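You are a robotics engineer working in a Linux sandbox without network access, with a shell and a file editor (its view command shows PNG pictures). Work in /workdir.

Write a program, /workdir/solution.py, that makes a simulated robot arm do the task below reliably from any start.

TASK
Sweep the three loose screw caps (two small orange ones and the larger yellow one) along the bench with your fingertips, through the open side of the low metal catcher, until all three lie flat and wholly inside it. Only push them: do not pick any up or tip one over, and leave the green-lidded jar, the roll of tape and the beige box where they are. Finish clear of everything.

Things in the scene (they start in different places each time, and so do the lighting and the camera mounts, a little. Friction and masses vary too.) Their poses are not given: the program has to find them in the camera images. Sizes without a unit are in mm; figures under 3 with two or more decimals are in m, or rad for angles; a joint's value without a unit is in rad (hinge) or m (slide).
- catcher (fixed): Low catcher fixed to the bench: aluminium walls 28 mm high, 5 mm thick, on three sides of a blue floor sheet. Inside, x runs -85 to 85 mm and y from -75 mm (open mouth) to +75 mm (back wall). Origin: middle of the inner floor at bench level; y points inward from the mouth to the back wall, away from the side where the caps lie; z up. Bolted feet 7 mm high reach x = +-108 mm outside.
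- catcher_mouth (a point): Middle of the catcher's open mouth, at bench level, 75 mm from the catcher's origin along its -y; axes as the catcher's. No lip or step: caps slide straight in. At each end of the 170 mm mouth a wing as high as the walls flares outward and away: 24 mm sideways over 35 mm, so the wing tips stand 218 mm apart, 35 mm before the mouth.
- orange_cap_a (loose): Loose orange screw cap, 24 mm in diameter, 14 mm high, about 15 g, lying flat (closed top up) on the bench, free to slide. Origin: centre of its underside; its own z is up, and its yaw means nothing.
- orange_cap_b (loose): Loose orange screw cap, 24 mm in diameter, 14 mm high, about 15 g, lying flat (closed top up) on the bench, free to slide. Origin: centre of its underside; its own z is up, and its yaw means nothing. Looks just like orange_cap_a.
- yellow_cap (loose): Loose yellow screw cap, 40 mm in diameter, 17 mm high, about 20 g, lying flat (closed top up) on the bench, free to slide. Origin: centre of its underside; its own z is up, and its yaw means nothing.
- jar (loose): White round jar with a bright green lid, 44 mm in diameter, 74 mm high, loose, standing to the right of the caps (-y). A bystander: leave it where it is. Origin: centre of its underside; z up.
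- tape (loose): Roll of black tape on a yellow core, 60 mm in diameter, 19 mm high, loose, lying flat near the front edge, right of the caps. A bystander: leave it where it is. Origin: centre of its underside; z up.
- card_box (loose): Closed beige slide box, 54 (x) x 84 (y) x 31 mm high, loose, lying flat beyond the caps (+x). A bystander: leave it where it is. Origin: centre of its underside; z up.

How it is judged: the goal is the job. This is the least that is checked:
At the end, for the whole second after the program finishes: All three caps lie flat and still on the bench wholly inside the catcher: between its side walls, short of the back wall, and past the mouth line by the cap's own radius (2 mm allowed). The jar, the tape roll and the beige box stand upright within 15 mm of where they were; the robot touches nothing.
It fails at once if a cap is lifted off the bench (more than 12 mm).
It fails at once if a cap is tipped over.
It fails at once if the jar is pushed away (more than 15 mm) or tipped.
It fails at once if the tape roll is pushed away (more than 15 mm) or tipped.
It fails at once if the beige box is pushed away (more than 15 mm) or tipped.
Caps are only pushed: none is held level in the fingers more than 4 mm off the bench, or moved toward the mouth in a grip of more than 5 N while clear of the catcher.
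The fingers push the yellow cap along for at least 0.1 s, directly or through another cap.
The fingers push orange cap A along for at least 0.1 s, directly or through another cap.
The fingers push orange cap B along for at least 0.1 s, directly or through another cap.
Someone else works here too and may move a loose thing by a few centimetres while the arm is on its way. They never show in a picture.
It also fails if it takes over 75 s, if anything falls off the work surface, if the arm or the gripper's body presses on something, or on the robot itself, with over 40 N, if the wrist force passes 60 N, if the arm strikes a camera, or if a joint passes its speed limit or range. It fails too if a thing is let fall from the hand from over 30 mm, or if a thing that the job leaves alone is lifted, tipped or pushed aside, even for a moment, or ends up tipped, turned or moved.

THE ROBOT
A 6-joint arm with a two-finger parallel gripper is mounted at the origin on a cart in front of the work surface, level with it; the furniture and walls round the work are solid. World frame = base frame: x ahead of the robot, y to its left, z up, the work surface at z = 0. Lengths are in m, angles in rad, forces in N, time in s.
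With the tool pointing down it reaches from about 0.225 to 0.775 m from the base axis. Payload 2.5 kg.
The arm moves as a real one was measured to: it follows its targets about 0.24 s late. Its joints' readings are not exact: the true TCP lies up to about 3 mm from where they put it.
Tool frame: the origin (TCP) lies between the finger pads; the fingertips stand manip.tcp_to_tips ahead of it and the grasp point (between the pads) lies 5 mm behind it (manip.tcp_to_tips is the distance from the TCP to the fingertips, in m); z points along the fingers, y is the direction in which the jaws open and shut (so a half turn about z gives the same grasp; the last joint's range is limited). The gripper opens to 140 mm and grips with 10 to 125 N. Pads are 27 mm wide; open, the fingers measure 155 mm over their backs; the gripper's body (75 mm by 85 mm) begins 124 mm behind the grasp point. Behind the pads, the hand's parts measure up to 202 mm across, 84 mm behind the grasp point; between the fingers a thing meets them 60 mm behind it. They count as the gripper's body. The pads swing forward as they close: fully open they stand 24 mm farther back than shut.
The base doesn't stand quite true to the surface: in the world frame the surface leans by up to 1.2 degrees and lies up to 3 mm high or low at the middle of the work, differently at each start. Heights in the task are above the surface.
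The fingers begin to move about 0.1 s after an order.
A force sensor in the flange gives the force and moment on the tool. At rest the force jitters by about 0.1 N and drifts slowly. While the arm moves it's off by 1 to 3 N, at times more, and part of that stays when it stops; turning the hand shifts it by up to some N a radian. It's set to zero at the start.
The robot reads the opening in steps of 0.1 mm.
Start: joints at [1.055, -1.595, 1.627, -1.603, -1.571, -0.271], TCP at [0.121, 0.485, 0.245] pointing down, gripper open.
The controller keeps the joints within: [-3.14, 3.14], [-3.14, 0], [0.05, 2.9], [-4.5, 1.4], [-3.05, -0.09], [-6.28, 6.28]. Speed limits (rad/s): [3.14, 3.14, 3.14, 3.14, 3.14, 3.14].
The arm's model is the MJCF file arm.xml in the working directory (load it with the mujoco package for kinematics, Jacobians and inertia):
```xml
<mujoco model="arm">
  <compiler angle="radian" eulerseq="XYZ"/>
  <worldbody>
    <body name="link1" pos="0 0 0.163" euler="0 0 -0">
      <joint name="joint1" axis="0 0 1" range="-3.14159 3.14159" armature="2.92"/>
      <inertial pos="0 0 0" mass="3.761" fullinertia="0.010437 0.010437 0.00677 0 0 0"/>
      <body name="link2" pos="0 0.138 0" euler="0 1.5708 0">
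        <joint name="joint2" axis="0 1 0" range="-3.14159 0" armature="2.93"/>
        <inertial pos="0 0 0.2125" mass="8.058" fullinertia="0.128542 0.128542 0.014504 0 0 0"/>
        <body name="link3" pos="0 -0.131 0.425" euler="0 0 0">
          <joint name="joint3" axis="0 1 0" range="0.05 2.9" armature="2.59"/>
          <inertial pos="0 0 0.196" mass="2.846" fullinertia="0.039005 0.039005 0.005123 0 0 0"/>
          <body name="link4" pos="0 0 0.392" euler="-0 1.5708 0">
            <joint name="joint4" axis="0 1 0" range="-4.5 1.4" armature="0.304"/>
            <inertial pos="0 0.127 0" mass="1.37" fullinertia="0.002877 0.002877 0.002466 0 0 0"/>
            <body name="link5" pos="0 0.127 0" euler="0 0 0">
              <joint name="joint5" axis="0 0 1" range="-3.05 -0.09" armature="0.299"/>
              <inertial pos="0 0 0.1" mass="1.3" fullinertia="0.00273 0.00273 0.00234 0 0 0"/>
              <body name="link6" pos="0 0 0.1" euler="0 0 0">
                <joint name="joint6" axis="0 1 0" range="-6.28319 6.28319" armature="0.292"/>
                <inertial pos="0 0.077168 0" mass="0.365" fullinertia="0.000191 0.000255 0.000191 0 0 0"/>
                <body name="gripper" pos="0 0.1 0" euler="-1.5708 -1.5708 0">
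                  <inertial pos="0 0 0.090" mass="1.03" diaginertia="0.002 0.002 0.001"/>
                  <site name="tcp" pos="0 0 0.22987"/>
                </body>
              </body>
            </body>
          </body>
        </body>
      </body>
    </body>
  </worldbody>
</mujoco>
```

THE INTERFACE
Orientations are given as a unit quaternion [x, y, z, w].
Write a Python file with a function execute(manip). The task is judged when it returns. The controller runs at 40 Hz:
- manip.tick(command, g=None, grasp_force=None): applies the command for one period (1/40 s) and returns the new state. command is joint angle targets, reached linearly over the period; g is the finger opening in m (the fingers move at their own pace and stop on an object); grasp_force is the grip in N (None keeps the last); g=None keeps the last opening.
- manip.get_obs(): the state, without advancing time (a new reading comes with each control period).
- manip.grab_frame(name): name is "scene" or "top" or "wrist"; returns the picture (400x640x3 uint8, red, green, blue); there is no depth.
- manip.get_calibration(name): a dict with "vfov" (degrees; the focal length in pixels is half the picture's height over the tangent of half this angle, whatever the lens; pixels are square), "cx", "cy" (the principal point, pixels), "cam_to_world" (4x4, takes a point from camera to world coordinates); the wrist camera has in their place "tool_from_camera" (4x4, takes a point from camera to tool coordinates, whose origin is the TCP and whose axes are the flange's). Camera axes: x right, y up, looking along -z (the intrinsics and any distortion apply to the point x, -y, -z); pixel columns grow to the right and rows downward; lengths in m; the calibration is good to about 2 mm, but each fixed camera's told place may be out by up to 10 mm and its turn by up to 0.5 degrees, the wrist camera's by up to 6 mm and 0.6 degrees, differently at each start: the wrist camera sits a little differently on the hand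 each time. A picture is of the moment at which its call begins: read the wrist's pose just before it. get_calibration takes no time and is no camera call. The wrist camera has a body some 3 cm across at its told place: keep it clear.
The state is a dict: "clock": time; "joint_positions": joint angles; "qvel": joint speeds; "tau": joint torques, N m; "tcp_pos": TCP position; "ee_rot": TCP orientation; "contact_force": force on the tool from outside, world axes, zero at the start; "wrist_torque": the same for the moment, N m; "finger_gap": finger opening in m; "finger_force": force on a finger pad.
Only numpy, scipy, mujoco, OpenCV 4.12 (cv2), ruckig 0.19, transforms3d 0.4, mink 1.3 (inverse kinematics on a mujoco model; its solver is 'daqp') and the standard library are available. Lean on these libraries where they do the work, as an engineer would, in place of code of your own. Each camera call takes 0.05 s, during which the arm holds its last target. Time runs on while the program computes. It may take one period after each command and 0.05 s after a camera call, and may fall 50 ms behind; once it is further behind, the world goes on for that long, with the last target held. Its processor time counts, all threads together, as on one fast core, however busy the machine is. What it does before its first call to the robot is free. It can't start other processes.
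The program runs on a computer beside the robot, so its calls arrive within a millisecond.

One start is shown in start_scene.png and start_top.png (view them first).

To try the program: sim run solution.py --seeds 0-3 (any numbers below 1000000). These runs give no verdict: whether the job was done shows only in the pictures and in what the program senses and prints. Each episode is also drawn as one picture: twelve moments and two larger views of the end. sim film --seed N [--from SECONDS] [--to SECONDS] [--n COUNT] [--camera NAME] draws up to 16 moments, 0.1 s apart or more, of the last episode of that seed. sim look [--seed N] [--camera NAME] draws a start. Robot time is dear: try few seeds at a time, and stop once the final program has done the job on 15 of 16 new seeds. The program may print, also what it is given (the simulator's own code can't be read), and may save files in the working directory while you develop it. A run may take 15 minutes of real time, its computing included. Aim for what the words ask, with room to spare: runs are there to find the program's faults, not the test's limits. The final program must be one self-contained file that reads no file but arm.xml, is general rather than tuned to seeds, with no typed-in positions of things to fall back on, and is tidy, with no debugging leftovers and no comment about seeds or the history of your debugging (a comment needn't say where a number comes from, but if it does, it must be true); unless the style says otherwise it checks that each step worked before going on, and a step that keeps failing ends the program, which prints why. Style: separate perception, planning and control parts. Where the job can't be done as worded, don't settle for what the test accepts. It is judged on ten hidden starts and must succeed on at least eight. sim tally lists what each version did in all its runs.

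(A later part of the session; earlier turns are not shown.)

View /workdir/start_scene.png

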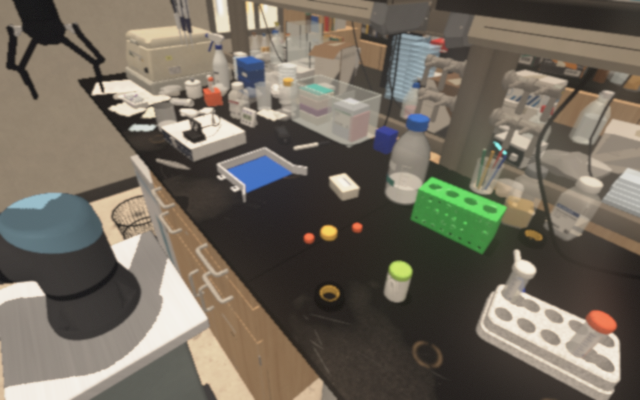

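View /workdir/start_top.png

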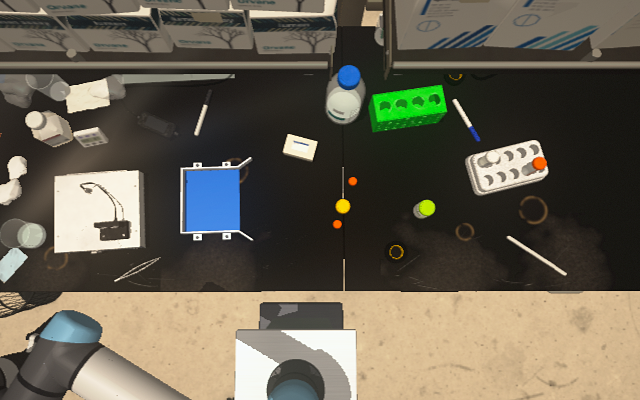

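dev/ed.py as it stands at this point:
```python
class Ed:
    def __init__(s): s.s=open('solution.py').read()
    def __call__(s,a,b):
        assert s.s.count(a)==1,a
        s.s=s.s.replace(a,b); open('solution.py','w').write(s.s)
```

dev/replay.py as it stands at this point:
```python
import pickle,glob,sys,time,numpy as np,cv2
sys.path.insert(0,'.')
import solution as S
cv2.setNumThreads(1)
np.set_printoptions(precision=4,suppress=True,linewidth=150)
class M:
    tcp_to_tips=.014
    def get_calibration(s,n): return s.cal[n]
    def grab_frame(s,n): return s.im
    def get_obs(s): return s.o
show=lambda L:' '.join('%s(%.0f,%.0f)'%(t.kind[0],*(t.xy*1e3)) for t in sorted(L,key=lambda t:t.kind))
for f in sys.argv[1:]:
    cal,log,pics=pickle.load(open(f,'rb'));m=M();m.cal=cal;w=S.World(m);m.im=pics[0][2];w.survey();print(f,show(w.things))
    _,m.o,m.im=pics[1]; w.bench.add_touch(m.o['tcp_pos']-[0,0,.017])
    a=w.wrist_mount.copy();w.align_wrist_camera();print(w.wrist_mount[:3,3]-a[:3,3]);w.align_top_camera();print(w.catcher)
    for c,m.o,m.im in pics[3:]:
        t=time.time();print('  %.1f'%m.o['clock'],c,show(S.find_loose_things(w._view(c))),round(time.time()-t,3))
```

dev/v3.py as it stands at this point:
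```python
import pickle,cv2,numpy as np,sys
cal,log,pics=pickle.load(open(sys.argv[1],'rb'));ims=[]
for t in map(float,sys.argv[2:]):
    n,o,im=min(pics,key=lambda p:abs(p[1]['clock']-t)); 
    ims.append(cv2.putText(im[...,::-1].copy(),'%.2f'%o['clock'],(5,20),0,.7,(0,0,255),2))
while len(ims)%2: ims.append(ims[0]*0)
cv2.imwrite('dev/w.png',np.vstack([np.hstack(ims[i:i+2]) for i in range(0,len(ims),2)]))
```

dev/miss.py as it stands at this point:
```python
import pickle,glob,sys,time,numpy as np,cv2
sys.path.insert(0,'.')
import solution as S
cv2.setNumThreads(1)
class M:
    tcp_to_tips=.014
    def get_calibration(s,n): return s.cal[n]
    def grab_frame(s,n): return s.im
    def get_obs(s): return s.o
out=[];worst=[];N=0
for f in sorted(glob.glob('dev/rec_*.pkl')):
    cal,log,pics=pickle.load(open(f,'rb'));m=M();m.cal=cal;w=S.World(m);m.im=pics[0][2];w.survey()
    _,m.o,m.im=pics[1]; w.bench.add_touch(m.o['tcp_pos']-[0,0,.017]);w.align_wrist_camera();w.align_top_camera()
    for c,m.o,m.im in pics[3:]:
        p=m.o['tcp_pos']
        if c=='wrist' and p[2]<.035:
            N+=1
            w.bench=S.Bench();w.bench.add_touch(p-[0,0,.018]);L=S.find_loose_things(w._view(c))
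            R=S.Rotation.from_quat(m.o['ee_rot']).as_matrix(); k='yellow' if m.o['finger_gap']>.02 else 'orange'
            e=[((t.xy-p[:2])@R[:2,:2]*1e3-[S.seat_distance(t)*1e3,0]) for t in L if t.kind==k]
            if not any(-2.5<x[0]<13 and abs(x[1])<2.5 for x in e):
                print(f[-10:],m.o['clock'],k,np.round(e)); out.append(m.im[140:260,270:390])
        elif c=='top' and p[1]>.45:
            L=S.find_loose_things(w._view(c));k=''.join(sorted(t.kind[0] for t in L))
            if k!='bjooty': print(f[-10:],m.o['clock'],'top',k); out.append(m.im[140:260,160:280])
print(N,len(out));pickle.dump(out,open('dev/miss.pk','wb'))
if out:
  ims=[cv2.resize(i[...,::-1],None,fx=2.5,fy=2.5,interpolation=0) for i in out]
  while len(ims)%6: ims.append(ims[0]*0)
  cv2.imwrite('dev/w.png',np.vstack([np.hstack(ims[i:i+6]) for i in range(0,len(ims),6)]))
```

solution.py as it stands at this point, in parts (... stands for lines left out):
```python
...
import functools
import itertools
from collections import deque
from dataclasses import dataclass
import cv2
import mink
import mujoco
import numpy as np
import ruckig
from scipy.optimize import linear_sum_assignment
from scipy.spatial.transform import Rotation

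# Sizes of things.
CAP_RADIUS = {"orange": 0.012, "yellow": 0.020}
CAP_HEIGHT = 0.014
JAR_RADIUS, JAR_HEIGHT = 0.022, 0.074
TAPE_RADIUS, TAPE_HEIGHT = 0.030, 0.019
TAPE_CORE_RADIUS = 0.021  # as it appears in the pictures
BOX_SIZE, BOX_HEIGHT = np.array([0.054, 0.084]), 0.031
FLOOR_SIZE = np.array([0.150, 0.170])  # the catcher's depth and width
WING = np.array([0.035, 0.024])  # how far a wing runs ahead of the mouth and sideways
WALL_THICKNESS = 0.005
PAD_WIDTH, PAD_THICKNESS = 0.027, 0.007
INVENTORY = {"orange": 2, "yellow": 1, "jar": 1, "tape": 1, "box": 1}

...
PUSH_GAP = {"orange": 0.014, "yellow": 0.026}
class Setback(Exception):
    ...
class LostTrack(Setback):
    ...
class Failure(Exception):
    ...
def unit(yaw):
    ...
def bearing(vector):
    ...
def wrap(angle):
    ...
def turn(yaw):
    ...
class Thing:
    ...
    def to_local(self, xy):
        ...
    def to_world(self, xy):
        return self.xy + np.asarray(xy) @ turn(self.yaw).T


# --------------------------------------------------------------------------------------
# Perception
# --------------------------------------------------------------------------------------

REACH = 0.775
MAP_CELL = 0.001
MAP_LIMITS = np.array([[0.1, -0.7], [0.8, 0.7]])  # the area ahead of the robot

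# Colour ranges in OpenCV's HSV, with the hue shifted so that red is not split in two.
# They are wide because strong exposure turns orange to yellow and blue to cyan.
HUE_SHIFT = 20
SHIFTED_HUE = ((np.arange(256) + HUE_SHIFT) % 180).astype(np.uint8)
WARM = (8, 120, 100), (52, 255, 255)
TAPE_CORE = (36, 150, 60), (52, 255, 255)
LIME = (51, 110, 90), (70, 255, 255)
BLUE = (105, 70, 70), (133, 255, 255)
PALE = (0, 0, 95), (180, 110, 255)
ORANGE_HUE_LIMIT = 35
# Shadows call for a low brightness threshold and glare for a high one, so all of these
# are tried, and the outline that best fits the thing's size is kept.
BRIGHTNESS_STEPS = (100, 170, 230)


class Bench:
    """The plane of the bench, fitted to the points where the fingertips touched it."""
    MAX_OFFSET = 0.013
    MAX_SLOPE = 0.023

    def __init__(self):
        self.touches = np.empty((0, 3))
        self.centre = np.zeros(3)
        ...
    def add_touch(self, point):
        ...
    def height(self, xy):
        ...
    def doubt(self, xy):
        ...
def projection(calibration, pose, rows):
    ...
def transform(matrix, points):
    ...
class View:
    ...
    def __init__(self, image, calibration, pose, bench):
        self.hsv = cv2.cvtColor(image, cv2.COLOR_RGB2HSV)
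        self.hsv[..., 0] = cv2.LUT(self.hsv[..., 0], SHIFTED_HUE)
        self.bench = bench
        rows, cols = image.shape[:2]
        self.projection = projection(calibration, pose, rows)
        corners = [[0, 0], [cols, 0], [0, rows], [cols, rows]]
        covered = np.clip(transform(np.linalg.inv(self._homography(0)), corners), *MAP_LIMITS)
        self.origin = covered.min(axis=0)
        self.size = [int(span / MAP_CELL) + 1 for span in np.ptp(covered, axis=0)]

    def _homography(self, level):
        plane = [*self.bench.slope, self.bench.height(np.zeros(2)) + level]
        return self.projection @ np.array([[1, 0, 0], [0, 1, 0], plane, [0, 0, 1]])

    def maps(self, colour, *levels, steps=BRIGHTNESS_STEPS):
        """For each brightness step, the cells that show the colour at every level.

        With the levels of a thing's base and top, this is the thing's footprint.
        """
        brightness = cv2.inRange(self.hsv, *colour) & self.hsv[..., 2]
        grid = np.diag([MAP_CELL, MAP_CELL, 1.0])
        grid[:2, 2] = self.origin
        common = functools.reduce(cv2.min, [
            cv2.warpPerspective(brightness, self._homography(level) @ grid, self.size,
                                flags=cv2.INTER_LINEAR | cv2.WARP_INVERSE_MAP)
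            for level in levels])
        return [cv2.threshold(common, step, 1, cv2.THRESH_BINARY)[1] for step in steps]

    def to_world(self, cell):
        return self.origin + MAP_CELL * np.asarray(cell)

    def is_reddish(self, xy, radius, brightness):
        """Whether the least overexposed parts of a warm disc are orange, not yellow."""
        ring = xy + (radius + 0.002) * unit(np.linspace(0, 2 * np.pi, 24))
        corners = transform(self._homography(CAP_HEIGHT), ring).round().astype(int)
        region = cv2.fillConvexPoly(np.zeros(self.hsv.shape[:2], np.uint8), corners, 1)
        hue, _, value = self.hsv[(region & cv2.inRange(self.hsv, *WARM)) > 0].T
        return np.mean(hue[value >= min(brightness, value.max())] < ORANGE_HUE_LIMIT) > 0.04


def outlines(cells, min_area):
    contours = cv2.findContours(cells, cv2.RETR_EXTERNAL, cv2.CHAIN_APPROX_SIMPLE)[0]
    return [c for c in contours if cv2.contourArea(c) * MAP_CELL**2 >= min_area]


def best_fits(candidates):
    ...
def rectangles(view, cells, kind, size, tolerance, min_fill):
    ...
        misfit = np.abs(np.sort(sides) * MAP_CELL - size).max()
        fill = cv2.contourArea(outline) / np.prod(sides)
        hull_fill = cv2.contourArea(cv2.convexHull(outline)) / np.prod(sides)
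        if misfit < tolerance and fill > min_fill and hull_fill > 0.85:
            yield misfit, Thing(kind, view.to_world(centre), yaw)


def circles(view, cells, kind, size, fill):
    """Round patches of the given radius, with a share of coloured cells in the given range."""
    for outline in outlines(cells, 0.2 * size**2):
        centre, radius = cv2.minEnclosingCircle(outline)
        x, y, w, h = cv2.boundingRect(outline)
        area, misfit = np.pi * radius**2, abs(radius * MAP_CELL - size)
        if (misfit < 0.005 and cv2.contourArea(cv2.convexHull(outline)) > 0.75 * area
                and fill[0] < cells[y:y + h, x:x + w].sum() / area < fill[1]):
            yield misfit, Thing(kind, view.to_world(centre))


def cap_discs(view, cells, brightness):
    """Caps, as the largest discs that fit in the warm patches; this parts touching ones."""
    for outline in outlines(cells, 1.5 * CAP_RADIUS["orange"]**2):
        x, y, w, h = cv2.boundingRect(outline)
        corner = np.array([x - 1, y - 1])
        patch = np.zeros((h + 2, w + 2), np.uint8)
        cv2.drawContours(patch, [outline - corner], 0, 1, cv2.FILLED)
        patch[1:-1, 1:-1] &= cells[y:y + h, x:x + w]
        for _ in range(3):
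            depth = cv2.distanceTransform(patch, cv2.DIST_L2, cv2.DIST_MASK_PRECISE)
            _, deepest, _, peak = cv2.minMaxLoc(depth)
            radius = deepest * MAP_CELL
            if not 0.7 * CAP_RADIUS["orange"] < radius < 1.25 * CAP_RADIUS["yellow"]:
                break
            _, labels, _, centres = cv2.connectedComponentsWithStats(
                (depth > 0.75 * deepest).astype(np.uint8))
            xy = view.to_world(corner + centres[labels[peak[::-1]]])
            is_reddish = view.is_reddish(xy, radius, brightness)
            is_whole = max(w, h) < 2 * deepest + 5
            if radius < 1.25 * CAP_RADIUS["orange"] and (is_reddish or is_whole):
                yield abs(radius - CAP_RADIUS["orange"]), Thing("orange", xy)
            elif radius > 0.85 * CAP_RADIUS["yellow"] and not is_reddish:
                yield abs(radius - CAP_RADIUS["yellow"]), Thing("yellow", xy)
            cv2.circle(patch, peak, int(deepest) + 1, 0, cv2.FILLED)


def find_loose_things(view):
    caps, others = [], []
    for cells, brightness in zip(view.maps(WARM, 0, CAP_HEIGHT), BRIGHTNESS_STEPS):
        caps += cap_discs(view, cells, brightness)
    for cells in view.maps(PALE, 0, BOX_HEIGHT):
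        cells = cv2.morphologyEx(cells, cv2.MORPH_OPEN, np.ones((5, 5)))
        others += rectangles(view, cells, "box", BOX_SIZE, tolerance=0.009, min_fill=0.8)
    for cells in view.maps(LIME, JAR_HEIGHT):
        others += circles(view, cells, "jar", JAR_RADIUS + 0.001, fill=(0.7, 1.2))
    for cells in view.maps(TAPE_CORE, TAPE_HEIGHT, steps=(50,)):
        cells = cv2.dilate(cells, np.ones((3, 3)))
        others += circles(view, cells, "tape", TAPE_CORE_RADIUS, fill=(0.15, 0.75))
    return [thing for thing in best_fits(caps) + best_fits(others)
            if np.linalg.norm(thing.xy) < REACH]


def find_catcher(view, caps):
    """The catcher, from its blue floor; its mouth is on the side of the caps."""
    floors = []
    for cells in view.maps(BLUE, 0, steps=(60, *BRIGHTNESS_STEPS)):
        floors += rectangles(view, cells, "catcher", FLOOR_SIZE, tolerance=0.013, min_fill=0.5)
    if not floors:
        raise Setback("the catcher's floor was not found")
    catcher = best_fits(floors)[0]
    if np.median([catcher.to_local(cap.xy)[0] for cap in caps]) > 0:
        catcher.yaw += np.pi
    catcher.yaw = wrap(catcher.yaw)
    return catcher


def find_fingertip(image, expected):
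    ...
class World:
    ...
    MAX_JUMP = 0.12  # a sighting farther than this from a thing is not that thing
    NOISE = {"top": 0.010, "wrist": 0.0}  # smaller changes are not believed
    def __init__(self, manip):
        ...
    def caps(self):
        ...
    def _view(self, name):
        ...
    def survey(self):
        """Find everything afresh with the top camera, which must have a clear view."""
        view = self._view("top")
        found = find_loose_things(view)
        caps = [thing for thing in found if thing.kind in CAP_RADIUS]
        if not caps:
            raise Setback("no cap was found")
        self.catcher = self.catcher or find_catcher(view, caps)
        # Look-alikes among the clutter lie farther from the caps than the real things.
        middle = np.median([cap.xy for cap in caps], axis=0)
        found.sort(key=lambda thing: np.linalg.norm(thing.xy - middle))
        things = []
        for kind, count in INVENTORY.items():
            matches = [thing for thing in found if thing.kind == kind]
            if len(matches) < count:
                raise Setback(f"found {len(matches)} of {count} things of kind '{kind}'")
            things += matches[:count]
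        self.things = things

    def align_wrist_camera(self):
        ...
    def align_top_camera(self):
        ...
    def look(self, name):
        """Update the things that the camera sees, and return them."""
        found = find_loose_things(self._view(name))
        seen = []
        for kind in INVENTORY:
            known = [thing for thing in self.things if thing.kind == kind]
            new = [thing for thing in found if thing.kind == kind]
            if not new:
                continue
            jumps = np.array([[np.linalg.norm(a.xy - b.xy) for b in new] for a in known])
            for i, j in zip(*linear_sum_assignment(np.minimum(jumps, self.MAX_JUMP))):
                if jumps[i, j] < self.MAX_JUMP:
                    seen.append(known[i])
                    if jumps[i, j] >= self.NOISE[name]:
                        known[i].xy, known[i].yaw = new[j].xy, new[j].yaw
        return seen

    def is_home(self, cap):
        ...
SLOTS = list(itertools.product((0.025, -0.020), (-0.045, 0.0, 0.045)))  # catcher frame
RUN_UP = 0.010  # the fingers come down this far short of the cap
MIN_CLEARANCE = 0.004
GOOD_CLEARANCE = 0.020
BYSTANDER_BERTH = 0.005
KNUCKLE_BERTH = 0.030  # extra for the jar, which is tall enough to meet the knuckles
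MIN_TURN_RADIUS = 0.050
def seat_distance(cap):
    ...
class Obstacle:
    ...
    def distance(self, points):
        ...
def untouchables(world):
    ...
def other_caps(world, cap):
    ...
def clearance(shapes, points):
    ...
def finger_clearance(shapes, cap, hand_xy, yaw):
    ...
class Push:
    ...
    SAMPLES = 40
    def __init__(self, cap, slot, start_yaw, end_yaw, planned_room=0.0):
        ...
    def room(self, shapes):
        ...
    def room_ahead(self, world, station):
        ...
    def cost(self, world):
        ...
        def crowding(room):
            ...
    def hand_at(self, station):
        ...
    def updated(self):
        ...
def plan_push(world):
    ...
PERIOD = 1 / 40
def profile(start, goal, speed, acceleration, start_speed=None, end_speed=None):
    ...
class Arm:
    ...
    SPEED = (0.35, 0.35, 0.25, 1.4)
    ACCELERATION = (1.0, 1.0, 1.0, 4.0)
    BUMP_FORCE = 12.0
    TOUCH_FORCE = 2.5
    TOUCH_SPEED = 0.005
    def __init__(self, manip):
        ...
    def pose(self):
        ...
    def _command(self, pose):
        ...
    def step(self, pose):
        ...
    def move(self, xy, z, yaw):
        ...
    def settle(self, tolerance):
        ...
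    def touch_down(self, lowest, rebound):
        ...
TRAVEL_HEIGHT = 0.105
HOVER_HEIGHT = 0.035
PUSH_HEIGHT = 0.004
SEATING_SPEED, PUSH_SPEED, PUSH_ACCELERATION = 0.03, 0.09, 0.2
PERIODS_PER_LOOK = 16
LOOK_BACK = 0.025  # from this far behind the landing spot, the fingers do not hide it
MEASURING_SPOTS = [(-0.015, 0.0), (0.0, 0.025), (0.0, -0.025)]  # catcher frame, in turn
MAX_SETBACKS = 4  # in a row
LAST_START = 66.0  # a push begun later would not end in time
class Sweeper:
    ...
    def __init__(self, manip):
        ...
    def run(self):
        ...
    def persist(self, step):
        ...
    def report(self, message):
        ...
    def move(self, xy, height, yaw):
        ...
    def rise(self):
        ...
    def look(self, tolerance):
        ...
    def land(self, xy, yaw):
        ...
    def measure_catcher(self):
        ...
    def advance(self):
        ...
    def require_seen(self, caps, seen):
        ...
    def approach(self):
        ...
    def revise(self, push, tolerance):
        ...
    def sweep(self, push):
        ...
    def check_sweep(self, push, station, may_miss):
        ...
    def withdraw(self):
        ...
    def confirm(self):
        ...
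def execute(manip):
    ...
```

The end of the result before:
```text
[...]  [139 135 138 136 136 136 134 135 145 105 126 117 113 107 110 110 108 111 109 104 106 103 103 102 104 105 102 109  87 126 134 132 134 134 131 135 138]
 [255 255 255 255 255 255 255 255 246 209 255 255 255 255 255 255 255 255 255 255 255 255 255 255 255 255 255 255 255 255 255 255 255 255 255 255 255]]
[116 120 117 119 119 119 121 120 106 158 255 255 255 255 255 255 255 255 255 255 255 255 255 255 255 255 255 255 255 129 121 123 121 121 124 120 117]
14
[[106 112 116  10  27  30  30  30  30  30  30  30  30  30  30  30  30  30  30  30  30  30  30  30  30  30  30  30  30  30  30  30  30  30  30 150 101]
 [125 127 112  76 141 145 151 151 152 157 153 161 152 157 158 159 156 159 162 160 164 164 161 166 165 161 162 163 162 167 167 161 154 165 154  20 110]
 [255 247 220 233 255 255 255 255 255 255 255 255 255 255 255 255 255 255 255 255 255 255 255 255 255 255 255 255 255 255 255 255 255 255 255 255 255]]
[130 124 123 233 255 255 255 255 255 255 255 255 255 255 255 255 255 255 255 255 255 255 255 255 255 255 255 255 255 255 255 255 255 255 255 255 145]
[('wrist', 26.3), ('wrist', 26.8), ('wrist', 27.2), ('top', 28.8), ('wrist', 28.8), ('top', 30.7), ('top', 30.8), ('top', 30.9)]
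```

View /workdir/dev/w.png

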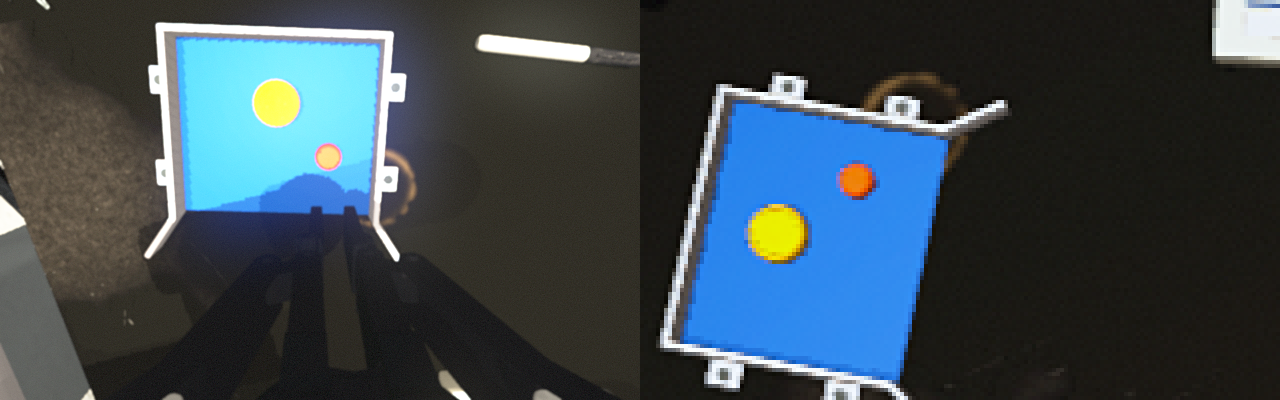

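```bash
cd /workdir; PYTHONPATH=dev python - <<'E'
from ed import Ed
R=Ed()
a=R.s.index('# Colour ranges');b=R.s.index('class Bench')
R(R.s[a:b],'''# Colour ranges in OpenCV's HSV, with the hue shifted so that red is not split in two.
# They are wide because strong exposure turns orange to yellow and blue to cyan.
HUE_SHIFT = 20
SHIFTED_HUE = ((np.arange(256) + HUE_SHIFT) % 180).astype(np.uint8)
WARM = (0, 65, 100), (52, 255, 255)
REDDISH = (0, 100, 100), (34, 255, 255)
TAPE_CORE = (36, 150, 60), (52, 255, 255)
LIME = (51, 110, 90), (70, 255, 255)
BLUE = (105, 70, 70), (133, 255, 255)
PALE = (0, 0, 95), (180, 110, 255)
# Shadows call for a low brightness threshold and glare for a high one, so all of these
# are tried, and the outline that fits best is kept.
BRIGHTNESS_STEPS = (100, 170, 230)
MIN_RIM_CONTRAST = 30


''')
R('''        self.hsv = cv2.cvtColor(image, cv2.COLOR_RGB2HSV)
''','''        self.red = image[..., 0]
        self.hsv = cv2.cvtColor(image, cv2.COLOR_RGB2HSV)
''')
R('''    def maps(self, colour, *levels, steps=BRIGHTNESS_STEPS):
        """For each brightness step, the cells that show the colour at every level.

        With the levels of a thing's base and top, this is the thing's footprint.
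        """
        brightness = cv2.inRange(self.hsv, *colour) & self.hsv[..., 2]
''','''    def coloured(self, colour):
        """The picture's brightness where it has the colour, and zero elsewhere."""
        return cv2.inRange(self.hsv, *colour) & self.hsv[..., 2]

    def maps(self, brightness, *levels, steps=BRIGHTNESS_STEPS):
        """For each step, the cells that are at least that bright at every level.

        With the levels of a thing's base and top, this is the thing's footprint.
        """
''')
a=R.s.index('    def is_reddish');b=R.s.index('def outlines')
R(R.s[a:b],'''    def ring(self, xy, radius, level):
        """The (rows, columns) of the pixels on a circle."""
        points = xy + radius * unit(np.linspace(0, 2 * np.pi, 36, endpoint=False))
        pixels = transform(self._homography(level), points).round().astype(int)[:, ::-1]
        return tuple(np.clip(pixels, 0, np.array(self.red.shape) - 1).T)


''')
a=R.s.index('def cap_discs');b=R.s.index('    return [thing for thing in best_fits(caps)')
R(R.s[a:b],'''def discs(view, cells):
    """The largest discs that fit in each patch, which parts caps that touch.

    Yields the centre, the radius, and whether the disc is the whole patch.
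    """
    for outline in outlines(cells, 1.5 * CAP_RADIUS["orange"]**2):
        x, y, w, h = cv2.boundingRect(outline)
        corner = np.array([x - 1, y - 1])
        patch = np.zeros((h + 2, w + 2), np.uint8)
        cv2.drawContours(patch, [outline - corner], 0, 1, cv2.FILLED)
        patch[1:-1, 1:-1] &= cells[y:y + h, x:x + w]
        for _ in range(3):
            depth = cv2.distanceTransform(patch, cv2.DIST_L2, cv2.DIST_MASK_PRECISE)
            _, deepest, _, peak = cv2.minMaxLoc(depth)
            radius = deepest * MAP_CELL
            if not 0.7 * CAP_RADIUS["orange"] < radius < 1.25 * CAP_RADIUS["yellow"]:
                break
            _, labels, _, centres = cv2.connectedComponentsWithStats(
                (depth > 0.75 * deepest).astype(np.uint8))
            centre = view.to_world(corner + centres[labels[peak[::-1]]])
            yield centre, radius, max(w, h) < 2 * deepest + 5
            cv2.circle(patch, peak, int(deepest) + 1, 0, cv2.FILLED)


def find_caps(view):
    """Caps are outlined in the red channel, where both bench and catcher floor are dark."""
    warm = cv2.dilate(cv2.inRange(view.hsv, *WARM), np.ones((3, 3)))
    reddish = cv2.inRange(view.hsv, *REDDISH) > 0
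    candidates = []
    for cells in view.maps(warm & view.red, 0, CAP_HEIGHT):
        for xy, radius, is_whole in discs(view, cells):
            kind = min(CAP_RADIUS, key=lambda k: abs(CAP_RADIUS[k] - radius))
            inside, rim, outside = (view.ring(xy, CAP_RADIUS[kind] + offset, CAP_HEIGHT / 2)
                                    for offset in (-0.0035, -0.001, 0.0035))
            contrast = view.red[inside].astype(float) - view.red[outside]
            is_vivid = np.median(view.hsv[inside][:, 1]) > 90
            # A small disc might be what shows of a half-hidden yellow cap.
            is_plausible = kind == "yellow" or is_whole or reddish[rim].mean() > 0.3
            if is_vivid and is_plausible and np.percentile(contrast, 35) > MIN_RIM_CONTRAST:
                candidates.append((-contrast.mean(), Thing(kind, xy)))
    return best_fits(candidates)


def find_bystanders(view):
    candidates = []
    for cells in view.maps(view.coloured(PALE), 0, BOX_HEIGHT):
        cells = cv2.morphologyEx(cells, cv2.MORPH_OPEN, np.ones((5, 5)))
        candidates += rectangles(view, cells, "box", BOX_SIZE, tolerance=0.009, min_fill=0.8)
    for cells in view.maps(view.coloured(LIME), JAR_HEIGHT):
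        candidates += circles(view, cells, "jar", JAR_RADIUS + 0.001, fill=(0.7, 1.2))
    for cells in view.maps(view.coloured(TAPE_CORE), TAPE_HEIGHT, steps=(50,)):
        cells = cv2.dilate(cells, np.ones((3, 3)))
        candidates += circles(view, cells, "tape", TAPE_CORE_RADIUS, fill=(0.15, 0.75))
    return best_fits(candidates)


def find_loose_things(view):
''')
R("best_fits(caps) + best_fits(others)","find_caps(view) + find_bystanders(view)")
R("view.maps(BLUE, 0,","view.maps(view.coloured(BLUE), 0,")
E
python dev/miss.py
cat > dev/all.py <<'E'
# cluster check: list detections in every frame which do not agree with any other frame
import pickle,glob,sys,numpy as np,cv2
sys.path.insert(0,'.')
import solution as S
from multiprocessing import Pool
cv2.setNumThreads(1)
class M:
    tcp_to_tips=.014
    def get_calibration(s,n): return s.cal[n]
    def grab_frame(s,n): return s.im
    def get_obs(s): return s.o
def go(f):
    cal,log,pics=pickle.load(open(f,'rb'));m=M();m.cal=cal;w=S.World(m);m.im=pics[0][2];w.survey()
    _,m.o,m.im=pics[1]; w.bench.add_touch(m.o['tcp_pos']-[0,0,.017]);w.align_wrist_camera();w.align_top_camera()
    D=[];out=[];seq=''
    for c,m.o,m.im in [pics[0]]+pics[3:]:
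        L=S.find_loose_things(w._view(c));p=m.o['tcp_pos']
        if c=='wrist' and p[2]>.1: seq+=' '+''.join(sorted(t.kind[0] for t in L))
        for t in L:
            if not(p[2]<.035 and np.linalg.norm(t.xy-p[:2])<.045 and t.kind in S.CAP_RADIUS): D.append((m.o['clock'],c,t))
    for a in D:
        if sum(b[2].kind==a[2].kind and np.linalg.norm(b[2].xy-a[2].xy)<.007 for b in D)<2: out.append((round(a[0],1),a[1],a[2].kind,(a[2].xy*1e3).round().tolist()))
    return f[-10:],seq,out
for r in Pool(4).map(go,sorted(glob.glob('dev/rec_*.pkl'))): print(*r)
E
python dev/all.py
```

```text
163166.pkl 30.7 top bjootyy
163166.pkl 30.775 top bjootyy
163166.pkl 30.85 top bjootyy
244 3
163166.pkl  booy y boo oy []
847285.pkl  booy o oy oo y ooy ooy [(20.0, 'top', 'orange', [415.0, -103.0])]
921219.pkl  ooy y boo oy bo ooy ooy [(13.0, 'wrist', 'tape', [438.0, -65.0])]
661522.pkl  booy y oo ot ooy ooy []
665808.pkl  booy o oy oy bo ooy ooy []
096877.pkl  booy booy o boy oo by ooy ooy [(0.0, 'top', 'orange', [476.0, -94.0]), (32.5, 'top', 'box', [123.0, -114.0])]
303226.pkl  booy booy oy y ooy ooy [(0.0, 'top', 'orange', [430.0, -24.0])]
```

```bash
cd /workdir; python dev/replay.py dev/*163166.pkl | grep top; python dev/replay.py dev/*921219.pkl | grep ' 13.0'; python dev/v3.py dev/*921219.pkl 13.0 13.5
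```

View /workdir/dev/w.png

```text
  7.8 top j(537,-349) o(427,-107) y(547,-367) 0.084
  8.8 top j(537,-349) t(352,-270) y(547,-367) 0.09
  18.0 top b(639,-80) j(537,-349) o(427,-108) o(491,-81) t(352,-270) y(548,-367) 0.095
  19.9 top b(639,-80) j(537,-349) y(507,262) y(547,-367) 0.102
  20.9 top b(638,-80) j(537,-349) y(507,261) y(547,-367) 0.133
  28.8 top b(639,-80) j(537,-349) o(427,-108) t(352,-270) y(548,-367) 0.083
  30.7 top b(639,-80) j(537,-349) o(427,-108) o(542,208) t(352,-270) y(507,262) y(548,-367) 0.085
  30.8 top b(639,-80) j(537,-349) o(427,-108) o(542,208) t(352,-270) y(507,262) y(548,-366) 0.087
  30.9 top b(639,-80) j(537,-349) o(427,-108) o(542,208) t(352,-270) y(507,262) y(548,-366) 0.099
  13.0 wrist t(438,-65) y(530,12) 0.026
```

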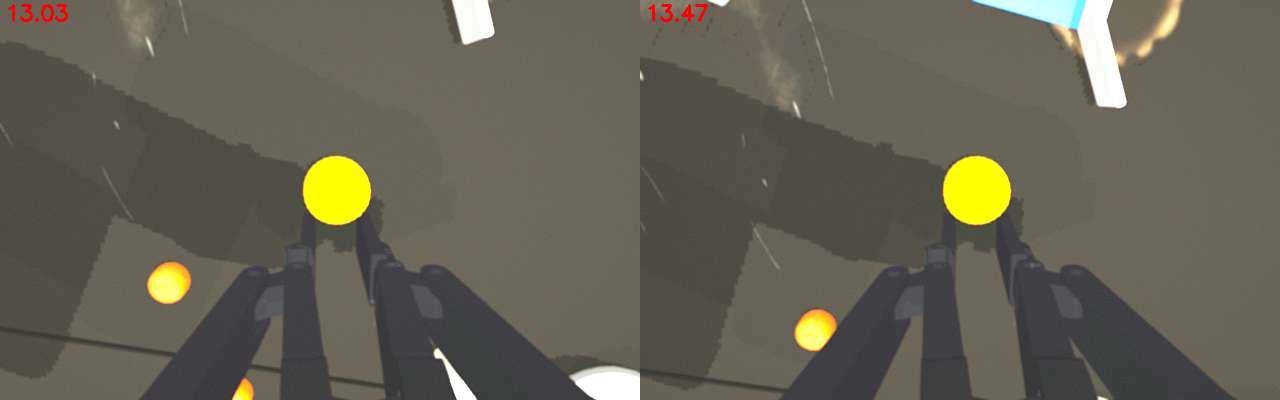

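```bash
cd /workdir; cat > dev/d.py <<'E'
import pickle,glob,sys,numpy as np,cv2
sys.path.insert(0,'.')
import solution as S
class M:
    tcp_to_tips=.014
    def get_calibration(s,n): return s.cal[n]
    def grab_frame(s,n): return s.im
    def get_obs(s): return s.o
for f in sorted(glob.glob('dev/rec_*.pkl')):
    cal,log,pics=pickle.load(open(f,'rb'));m=M();m.cal=cal;w=S.World(m);m.im=pics[0][2];w.survey();v=w._view('top')
    for t in w.things:
        if t.kind in('jar','yellow'): r=v.ring(t.xy,.012,.074 if t.kind=='jar' else .017);print(t.kind,np.median(m.im[r],0),np.percentile(v.hsv[r][:,0]-20.,[0,50,100]),end=' | ')
    print()
    if '921219' in f:
        _,m.o,m.im=pics[1]; w.bench.add_touch(m.o['tcp_pos']-[0,0,.017]);w.align_wrist_camera()
        _,m.o,m.im=min(pics,key=lambda p:abs(p[1]['clock']-13.03));v=w._view('wrist')
        warm = cv2.dilate(cv2.inRange(v.hsv, *S.WARM), np.ones((3, 3)))
        for cells in v.maps(warm & v.red, 0, .014):
            for xy,r,wh in S.discs(v,cells): print(xy,r,wh,np.median(v.hsv[v.ring(xy,.0085,.007)],0),np.sort(v.hsv[v.ring(xy,.011,.007)][:,0]))
E
python dev/d.py
```

```text
yellow [236. 242.   0.] [30. 31. 31.] | jar [223. 241.   0.] [32. 32. 33.] | 
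yellow [236. 243.   0.] [31. 31. 31.] | jar [232. 242.   0.] [31. 31. 32.] | 
yellow [233. 236.   0.] [30. 30. 31.] | jar [220. 235.  29.] [32. 32. 32.] | 
[0.5300959  0.01262442] 0.02080865287780762 True [ 50. 255. 255.] [50 50 50 50 50 50 50 50 50 50 50 50 50 50 50 50 50 50 50 50 50 50 50 50
 50 50 50 50 50 50 50 50 50 50 50 50]
[ 0.43360382 -0.07215279] 0.012369317054748535 True [ 50.  158.5 255. ] [41 41 43 43 43 43 43 43 43 43 43 44 44 44 45 46 47 48 49 50 50 50 50 50
 50 50 50 50 50 50 50 50 50 50 50 50]
[0.53004593 0.01247879] 0.020518285751342773 True [ 50. 255. 255.] [50 50 50 50 50 50 50 50 50 50 50 50 50 50 50 50 50 50 50 50 50 50 50 50
 50 50 50 50 50 50 50 50 50 50 50 50]
[ 0.43359813 -0.07206176] 0.01140175437927246 True [ 50.  158.5 255. ] [41 41 42 43 43 43 43 43 43 43 43 43 44 44 44 45 46 48 49 50 50 50 50 50
 50 50 50 50 50 50 50 50 50 50 50 50]
[0.52998639 0.01246803] 0.020248456954956057 True [ 50. 255. 255.] [50 50 50 50 50 50 50 50 50 50 50 50 50 50 50 50 50 50 50 50 50 50 50 50
 50 50 50 50 50 50 50 50 50 50 50 50]
[ 0.43359813 -0.07214284] 0.011045360565185547 True [ 50.  158.5 255. ] [41 41 42 43 43 43 43 43 43 43 43 43 44 44 44 45 46 48 49 50 50 50 50 50
 50 50 50 50 50 50 50 50 50 50 50 50]
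yellow [254. 231.   0.] [24. 27. 28.] | jar [220. 248.   0.] [33. 33. 34.] | 
yellow [240. 234.   0.] [29. 29. 30.] | jar [208. 242.   0.] [34. 34. 35.] | 
yellow [236. 240.   0.] [30. 31. 31.] | jar [229. 242.   0.] [32. 32. 33.] | 
yellow [238. 238.   0.] [29. 30. 30.] | jar [212. 241.   0.] [33. 34. 34.] |
```

```bash
cd /workdir; cat > dev/e.py <<'E'
import pickle,glob,sys,numpy as np,cv2
sys.path.insert(0,'.')
import solution as S
for f in sorted(glob.glob('dev/rec_*.pkl')):
    cal,log,pics=pickle.load(open(f,'rb'));print(f[-10:])
    for c,o,im in [p for p in pics if p[0]=='top'][::3]:
        v=S.View(im,cal['top'],cal['top']['cam_to_world'],S.Bench());s=''
        cells=v.maps(v.coloured(((40,110,90),(70,255,255))),.074,steps=(120,))[0]
        for k in S.outlines(cells,.0007):
            ce,r=cv2.minEnclosingCircle(k)
            if r<30: s+=' (%.0f,%.0f) %.1f/%.1f'%(*v.to_world(ce)*1e3,np.sqrt(cv2.contourArea(k)/np.pi),r)
        print('  ',s)
E
python dev/e.py
```

```text
163166.pkl
    (526,-41) 18.2/19.1 (531,-348) 20.6/21.7
    (531,-348) 20.6/21.7
    (531,-348) 20.6/21.7
    (493,248) 17.5/18.6 (531,-348) 20.6/21.7
847285.pkl
    (414,-106) 18.2/19.1 (485,-331) 20.4/21.3
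    (414,-106) 18.2/19.1 (485,-331) 20.4/21.3
    (414,-106) 18.2/19.1 (485,-331) 20.4/21.3
    (485,-331) 20.4/21.3
921219.pkl
    (526,-18) 18.4/19.1 (458,-330) 20.6/21.7
    (458,-330) 20.7/21.7
    (458,-330) 20.7/21.7
    (458,-330) 20.7/21.7
661522.pkl
    (525,-32) 18.5/19.4 (448,-336) 20.7/21.9
    (448,-336) 20.7/21.9
    (462,281) 17.8/18.8 (448,-336) 20.7/21.9
    (448,-336) 20.8/21.9
665808.pkl
    (486,-93) 18.2/19.1 (507,-320) 20.3/21.3
    (485,-93) 18.4/19.4 (507,-320) 20.6/21.5
    (507,-320) 20.5/21.4
    (507,-320) 20.5/21.4
096877.pkl
    (528,-139) 18.6/19.6 (500,-340) 20.7/21.8
    (500,-340) 21.0/22.3
    (528,-138) 18.1/19.7 (500,-340) 21.0/22.3
    (500,-340) 21.0/22.3
303226.pkl
    (479,-93) 18.4/19.3 (525,-344) 20.6/21.6
    (525,-343) 20.8/21.8
    (525,-343) 20.8/21.8
    (525,-343) 20.8/21.8
    (525,-344) 20.6/21.6
```

```bash
cd /workdir; PYTHONPATH=dev python - <<'E'
from ed import Ed
R=Ed()
R("LIME = (51, 110, 90), (70, 255, 255)","JAR_LID = (45, 110, 90), (70, 255, 255)")
a=R.s.index('def circles');b=R.s.index('def discs')
R(R.s[a:b],'''def circles(view, cells, smallest, largest):
    """Round patches: their centre, their radius by area, and their share of set cells."""
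    for outline in outlines(cells, 0.2 * smallest**2):
        centre, reach = cv2.minEnclosingCircle(outline)
        area = cv2.contourArea(cv2.convexHull(outline))
        radius = np.sqrt(area / np.pi) * MAP_CELL
        if smallest < radius < largest and area > 0.75 * np.pi * reach**2:
            x, y, w, h = cv2.boundingRect(outline)
            yield view.to_world(centre), radius, cells[y:y + h, x:x + w].sum() / area


''')
R('''            inside, rim, outside = (view.ring(xy, CAP_RADIUS[kind] + offset, CAP_HEIGHT / 2)
                                    for offset in (-0.0035, -0.001, 0.0035))
            contrast = view.red[inside].astype(float) - view.red[outside]
''','''            inside, rim = (view.ring(xy, CAP_RADIUS[kind] - inset, CAP_HEIGHT / 2)
                           for inset in (0.0035, 0.001))
            outside = np.minimum(*(view.red[view.ring(xy, CAP_RADIUS[kind] + 0.003, level)]
                                   for level in (0, CAP_HEIGHT)))
            contrast = view.red[inside].astype(float) - outside
''')
a=R.s.index('def find_bystanders');b=R.s.index('def find_catcher')
R(R.s[a:b],'''def find_boxes(view):
    candidates = []
    for cells in view.maps(view.coloured(PALE), 0, BOX_HEIGHT):
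        cells = cv2.morphologyEx(cells, cv2.MORPH_OPEN, np.ones((5, 5)))
        candidates += rectangles(view, cells, "box", BOX_SIZE, tolerance=0.009, min_fill=0.8)
    return best_fits(candidates)


def find_tapes(view):
    """Black tape does not show on the black bench, but the ring of its core does."""
    cells, = view.maps(view.coloured(TAPE_CORE), TAPE_HEIGHT, steps=(50,))
    rings = circles(view, cv2.dilate(cells, np.ones((3, 3))), *TAPE_CORE_RADII)
    return [Thing("tape", xy) for xy, _, fill in rings if fill < 0.8]


def find_jar(view):
    """The lid can look as yellow as the large cap, but is wider. A list of one or none."""
    cells, = view.maps(view.coloured(JAR_LID), JAR_HEIGHT, steps=(120,))
    lids = [lid for lid in circles(view, cells, *JAR_LID_RADII) if lid[2] > 0.8]
    return [Thing("jar", max(lids, key=lambda lid: lid[1])[0])] if lids else []


def find_loose_things(view, with_jar):
    jars = find_jar(view) if with_jar else []
    caps = [cap for cap in find_caps(view)
            if all(np.linalg.norm(view.raised(cap.xy, JAR_HEIGHT) - jar.xy) > JAR_RADIUS
                   for jar in jars)]
    tapes = [tape for tape in find_tapes(view)
             if all(np.linalg.norm(tape.xy - cap.xy) > TAPE_RADIUS for cap in caps)]
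    return [thing for thing in caps + jars + tapes + find_boxes(view)
            if REACH[0] < np.linalg.norm(thing.xy) < REACH[1]]


''')
R('''    def ring(self''','''    def raised(self, xy, level):
        """Where the line of sight to a cap at xy passes the given level."""
        between = np.linalg.inv(self._homography(level)) @ self._homography(CAP_HEIGHT / 2)
        return transform(between, [xy])[0]

    def ring(self''')
R("REACH = 0.775","REACH = 0.225, 0.775")
R("TAPE_CORE_RADIUS = 0.021  # as it appears in the pictures\n","")
R("MIN_RIM_CONTRAST = 30\n","""MIN_RIM_CONTRAST = 30
# Ranges of the radii as they come out on the maps.
JAR_LID_RADII = 0.0197, 0.026
TAPE_CORE_RADII = 0.017, 0.024
""")
R("found = find_loose_things(view)\n","found = find_loose_things(view, with_jar=True)\n")
R("        found = find_loose_things(self._view(name))\n","        # From close by, glare round the yellow cap could pass for the jar's lid.\n        found = find_loose_things(self._view(name), with_jar=name == \"top\")\n")
E
sed -i "s/S.find_loose_things(w._view(c))/S.find_loose_things(w._view(c),c=='top')/g" dev/miss.py dev/all.py dev/replay.py
python dev/miss.py; python dev/all.py;python dev/replay.py dev/*163166.pkl | grep top; sed -i 's/20\/21//; s/%(\*v.to_world(ce)\*1e3,np.sqrt(cv2.contourArea(k)/%(*v.to_world(ce)*1e3,np.sqrt(cv2.contourArea(cv2.convexHull(k))/; s/(40,110,90)/(45,110,90)/' dev/e.py; python dev/e.py | grep -o '[0-9.]*/' | sort | uniq -c | tr '\n' ' '
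```

```text
244 0
163166.pkl  booy y boo oy []
847285.pkl  booy o oy oo y ooy ooy [(20.0, 'top', 'orange', [415.0, -103.0])]
921219.pkl  ooy y boo oy bo ooy ooy []
661522.pkl  booy y oo ot ooy ooy []
665808.pkl  booy o oy oy bo ooy ooy []
096877.pkl  booy booy o boy oo by ooy ooy [(0.0, 'top', 'orange', [476.0, -94.0])]
303226.pkl  booy booy oy y ooy ooy [(0.0, 'top', 'orange', [430.0, -24.0])]
  7.8 top j(537,-349) o(427,-107) 0.08
  8.8 top j(538,-349) t(352,-270) 0.079
  18.0 top b(639,-80) j(537,-349) o(427,-108) o(491,-81) t(352,-270) 0.087
  19.9 top b(639,-80) j(537,-349) y(508,262) 0.083
  20.9 top b(638,-80) j(538,-349) y(508,262) 0.081
  28.8 top b(639,-80) j(537,-349) o(427,-108) t(352,-270) 0.096
  30.7 top b(639,-80) j(538,-349) o(427,-108) o(542,208) t(352,-270) y(508,262) 0.1
  30.8 top b(639,-80) j(538,-349) o(427,-108) o(542,208) t(352,-270) y(508,262) 0.098
  30.9 top b(639,-80) j(538,-349) o(427,-108) o(542,208) t(352,-270) y(508,262) 0.092
      1 15.9/       1 16.4/       1 16.9/       1 17.0/       1 17.2/       2 17.3/       2 17.4/       3 17.5/       1 17.6/       1 20.6/       4 20.7/       3 20.8/      10 20.9/       4 21.0/       4 21.1/       3 21.3/
```

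```bash
cd /workdir; PYTHONPATH=dev python - <<'E'
from ed import Ed
R=Ed()
R("JAR_LID_RADII = 0.0197","JAR_LID_RADII = 0.0194")
R('''            is_vivid = np.median(view.hsv[inside][:, 1]) > 90
            # A small disc might be what shows of a half-hidden yellow cap.
            is_plausible = kind == "yellow" or is_whole or reddish[rim].mean() > 0.3
            if is_vivid and is_plausible and''','''            saturation = np.median(view.hsv[inside][:, 1])
            # A small disc might be what shows of a half-hidden yellow cap, so it must be
            # reddish, or else whole and bleached by the exposure.
            is_plausible = saturation > 85 and (kind == "yellow" or reddish[rim].mean() > 0.3
                                                or (is_whole and saturation < 240))
            if is_plausible and''')
E
python dev/miss.py; python dev/all.py; mkdir -p dev/old; mv dev/rec_*.pkl dev/old/; cat solution.py dev/rec_tail.py > rec.py; sim run rec.py --seeds 10-17 | grep -v drawn
```

```text
244 0
163166.pkl  booy y boo oy []
847285.pkl  booy o oy oo y ooy ooy []
921219.pkl  ooy y boo oy bo ooy ooy []
661522.pkl  booy y oo ot ooy ooy []
665808.pkl  booy o oy oy bo ooy ooy []
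096877.pkl  booy booy o boy oo by ooy ooy [(0.0, 'top', 'orange', [476.0, -94.0])]
303226.pkl  booy booy oy y ooy ooy [(0.0, 'top', 'orange', [430.0, -24.0])]
seed 10: ran (43.42 s, 0.07 s of it while the program computed)
  peaks (forces smoothed over 0.04 s; joint_speed as a share of its limit): {'wrist_N': 11.66, 'joint_speed': 0.32}
  printed:
       t 11.7 room 29 yaws [85. 85.] touch [480.6 -49.7   3.2] [(10,0),(7,0),(1,0),(1,0),(1,0),(1,0),(1,0),(1,0),(1,0),(1,0)]
    [17.3 s] orange cap pushed home
       t 22.5 room 18 yaws [85. 85.] touch [ 424.6 -181.7    2.9] [(11,0),(8,0),(1,0),(1,0),(1,0),(1,0),(1,0),(1,0),(1,0),(1,0),(1,0),(1,0),(1,0),(1,0)]
    [29.9 s] orange cap pushed home
       t 34.9 room 14 yaws [104.  76.] touch [556. -88.   2.] [(10,0),(8,0),(0,0),(1,0),(1,0),(1,0),(1,0),(0,0),(0,0),(1,0),(0,0)]
    [40.9 s] yellow cap pushed home
    [42.0 s] done: orange cap +23 mm inward and +1 mm sideways of the catcher's middle
    [42.0 s] done: orange cap +23 mm inward and +45 mm sideways of the catcher's middle
    [42.0 s] done: yellow cap +23 mm inward and -43 mm sideways of the catcher's middle
    dev/rec_1799219386297921511.pkl
seed 11: ran (43.65 s, 0.2 s of it while the program computed)
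  peaks (forces smoothed over 0.04 s; joint_speed as a share of its limit): {'wrist_N': 9.77, 'joint_speed': 0.35}
  printed:
       t 12.8 room 30 yaws [81. 81.] touch [417.5 -60.3  -2. ] [(10,0),(8,1),(1,0),(1,0),(1,0),(1,0),(1,0),(1,0),(0,0),(0,-1),(0,-1)]
    [18.8 s] yellow cap pushed home
       t 23.4 room 27 yaws [105. 105.] touch [ 5.038e+02 -1.028e+02 -5.000e-01] [(11,0),(8,0),(1,-1),(0,-1),(1,0),(1,0),(1,0),(1,0),(1,-1),(1,-1),(1,0),(1,-1)]
    [29.6 s] orange cap pushed home
       t 34.5 room 21 yaws [113.  77.] touch [ 563.2 -156.4    0.6] [(10,1),(8,1),(1,0),(1,-1),(1,-1),(1,-1),(1,0),(1,0),(1,0),(1,0),(1,0),(1,0),(1,0)]
    [41.1 s] orange cap pushed home
    [42.2 s] done: orange cap -21 mm inward and +43 mm sideways of the catcher's middle
    [42.2 s] done: orange cap -21 mm inward and -46 mm sideways of the catcher's middle
    [42.2 s] done: yellow cap +24 mm inward and -1 mm sideways of the catcher's middle
    dev/rec_1799219425020019575.pkl
seed 12: ran (46.67 s, 0.12 s of it while the program computed)
  peaks (forces smoothed over 0.04 s; joint_speed as a share of its limit): {'wrist_N': 6.76, 'joint_speed': 0.34}
  printed:
       t 12.1 room 38 yaws [94. 94.] touch [495.5 -66.1   3.3] [(10,0),(8,0),(1,0),(0,0),(1,0),(1,0),(1,0),(0,0),(0,0),(0,0),(0,0),(0,0)]
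    [18.4 s] orange cap pushed home
       t 24.0 room 19 yaws [77. 77.] touch [ 418.3 -165.1    3.1] [(10,0),(7,0),(1,0),(1,0),(1,0),(1,0),(1,0),(1,0),(1,0),(0,0),(1,0),(0,0),(0,0),(0,0),(0,0)]
    [31.6 s] orange cap pushed home
       t 36.8 room 20 yaws [108. 108.] touch [ 548.8 -165.6    5. ] [(10,0),(8,0),(0,0),(1,0),(1,0),(0,0),(1,0),(1,0),(1,0),(0,0),(0,0),(0,0),(0,0),(0,0)]
    [44.1 s] yellow cap pushed home
    [45.2 s] done: orange cap +26 mm inward and -45 mm sideways of the catcher's middle
    [45.2 s] done: orange cap +25 mm inward and +1 mm sideways of the catcher's middle
    [45.2 s] done: yellow cap -20 mm inward and +46 mm sideways of the catcher's middle
    dev/rec_1799219388672941521.pkl
seed 13: ran (43.77 s, 0.24 s of it while the program computed)
  peaks (forces smoothed over 0.04 s; joint_speed as a share of its limit): {'wrist_N': 12.23, 'joint_speed': 0.29}; upsets: ['orange_cap_a was moved 32 mm at 2.4 s']
  printed:
       t 12.5 room 30 yaws [88. 88.] touch [493.  -51.    1.4] [(9,0),(7,0),(-1,-1),(0,0),(0,0),(0,0),(0,0),(0,0),(0,0),(0,0),(0,0)]
    [18.5 s] yellow cap pushed home
       t 23.2 room 13 yaws [81. 81.] touch [399.3 -78.4   2.3] [(10,0),(7,0),(1,0),(1,0),(1,0),(1,0),(1,0),(1,0),(1,0),(0,0),(1,0),(0,-1)]
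    [29.7 s] orange cap pushed home
       t 34.7 room 20 yaws [90. 87.] touch [ 537. -133.    1.] [(10,0),(7,0),(1,0),(1,0),(0,0),(0,0),(1,0),(1,0),(1,0),(0,0),(0,0),(1,0)]
    [41.2 s] orange cap pushed home
    [42.2 s] done: orange cap +25 mm inward and +45 mm sideways of the catcher's middle
    [42.2 s] done: orange cap -20 mm inward and -46 mm sideways of the catcher's middle
    [42.2 s] done: yellow cap +25 mm inward and -0 mm sideways of the catcher's middle
    dev/rec_1799219401574694785.pkl
seed 14: ran (43.18 s, 0.26 s of it while the program computed)
  peaks (forces smoothed over 0.04 s; joint_speed as a share of its limit): {'wrist_N': 7.13, 'joint_speed': 0.39}
  printed:
       t 12.4 room 20 yaws [100. 100.] touch [555.2 -90.9   2.6] [(10,0),(8,0),(0,0),(0,0),(0,0),(0,0),(0,0),(1,0),(0,0),(0,0),(-1,0),(0,0)]
    [18.6 s] yellow cap pushed home
       t 23.6 room 21 yaws [96. 98.] touch [ 487.8 -111.4    2.1] [(10,0),(7,0),(0,0),(0,0),(1,0),(0,0),(1,0),(1,0),(1,0),(1,0),(1,0)]
    [29.4 s] orange cap pushed home
       t 34.1 room 28 yaws [69. 69.] touch [ 418.  -112.9    1.2] [(10,0),(7,0),(1,0),(1,0),(1,0),(1,0),(1,0),(1,0),(1,0),(1,0),(0,0),(0,0)]
    [40.5 s] orange cap pushed home
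    [41.7 s] done: orange cap -21 mm inward and +46 mm sideways of the catcher's middle
    [41.7 s] done: orange cap -20 mm inward and -44 mm sideways of the catcher's middle
    [41.7 s] done: yellow cap +25 mm inward and +1 mm sideways of the catcher's middle
    dev/rec_1799219488535065322.pkl
seed 15: ran (45.54 s, 0.14 s of it while the program computed)
  peaks (forces smoothed over 0.04 s; joint_speed as a share of its limit): {'wrist_N': 8.83, 'joint_speed': 0.37}
  printed:
       t 12.8 room 20 yaws [79. 79.] touch [478.5 -45.9  -1. ] [(9,0),(7,0),(0,0),(0,0),(0,0),(0,0),(0,0),(0,0),(0,0),(0,0),(1,0)]
    [18.7 s] orange cap pushed home
       t 23.3 room 28 yaws [107. 107.] touch [ 5.562e+02 -5.120e+01 -5.000e-01] [(10,0),(8,0),(1,0),(1,0),(1,0),(1,0),(0,0),(0,0),(0,0),(1,0),(1,0),(0,0)]
    [29.7 s] orange cap pushed home
       t 35.2 room 12 yaws [81. 81.] touch [ 422.5 -185.2   -3.7] [(9,0),(7,0),(0,0),(0,0),(-1,-1),(-1,0),(0,0),(0,0),(0,0),(0,0),(0,0),(0,0),(0,0),(0,0),(0,0)]
    [43.0 s] yellow cap pushed home
    [44.1 s] done: orange cap +24 mm inward and -45 mm sideways of the catcher's middle
    [44.1 s] done: orange cap +25 mm inward and +46 mm sideways of the catcher's middle
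    [44.1 s] done: yellow cap +24 mm inward and +0 mm sideways of the catcher's middle
    dev/rec_1799219533137829187.pkl
seed 16: ran (44.48 s, 0.06 s of it while the program computed)
  peaks (forces smoothed over 0.04 s; joint_speed as a share of its limit): {'wrist_N': 9.16, 'joint_speed': 0.35}; upsets: ['orange_cap_a was moved 20 mm at 7.3 s']
  printed:
       t 11.5 room 27 yaws [88. 88.] touch [476.5 -75.1   4.6] [(10,1),(8,1),(1,0),(1,0),(1,0),(1,0),(1,0),(1,0),(0,0),(1,0),(1,0)]
    [17.6 s] orange cap pushed home
       t 23.0 room 18 yaws [91. 91.] touch [ 450.3 -203.6    5.7] [(10,0),(8,0),(1,0),(1,0),(1,0),(1,0),(1,0),(1,0),(1,0),(1,0),(1,0),(1,0),(1,0),(1,0),(1,0)]
    [30.7 s] orange cap pushed home
       t 35.6 room 12 yaws [107.  83.] touch [550.2 -96.5   4.5] [(10,0),(8,0),(0,0),(0,0),(1,0),(0,0),(1,0),(0,0),(0,0),(0,0),(0,0),(0,0)]
    [41.9 s] yellow cap pushed home
    [43.0 s] done: orange cap +24 mm inward and +0 mm sideways of the catcher's middle
    [43.0 s] done: orange cap +24 mm inward and +45 mm sideways of the catcher's middle
    [43.0 s] done: yellow cap +25 mm inward and -46 mm sideways of the catcher's middle
    dev/rec_1799219509611587309.pkl
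seed 17: ran (44.63 s, 0.06 s of it while the program computed)
  peaks (forces smoothed over 0.04 s; joint_speed as a share of its limit): {'wrist_N': 7.66, 'joint_speed': 0.34}
  printed:
       t 11.6 room 20 yaws [88. 88.] touch [536.5 -42.6   3.1] [(10,0),(7,0),(1,0),(1,0),(1,0),(1,0),(1,0),(1,0),(1,-1),(1,0)]
    [17.1 s] orange cap pushed home
       t 22.7 room 18 yaws [85. 87.] touch [ 4.203e+02 -1.465e+02  4.000e-01] [(9,0),(7,0),(1,0),(1,0),(2,-2),(1,-2),(1,0),(1,0),(1,0),(1,0),(1,0),(1,0),(1,-1)]
    [29.5 s] yellow cap pushed home
       t 34.6 room 12 yaws [89. 89.] touch [ 4.898e+02 -2.005e+02  4.000e-01] [(10,0),(7,0),(1,0),(1,0),(1,-1),(1,0),(1,-2),(1,0),(1,0),(1,0),(1,0),(1,0),(1,-1),(1,-1)]
    [42.0 s] orange cap pushed home
    [43.2 s] done: orange cap +25 mm inward and -1 mm sideways of the catcher's middle
    [43.2 s] done: orange cap +26 mm inward and -47 mm sideways of the catcher's middle
    [43.2 s] done: yellow cap +26 mm inward and +45 mm sideways of the catcher's middle
    dev/rec_1799219507266090487.pkl
8 run
```

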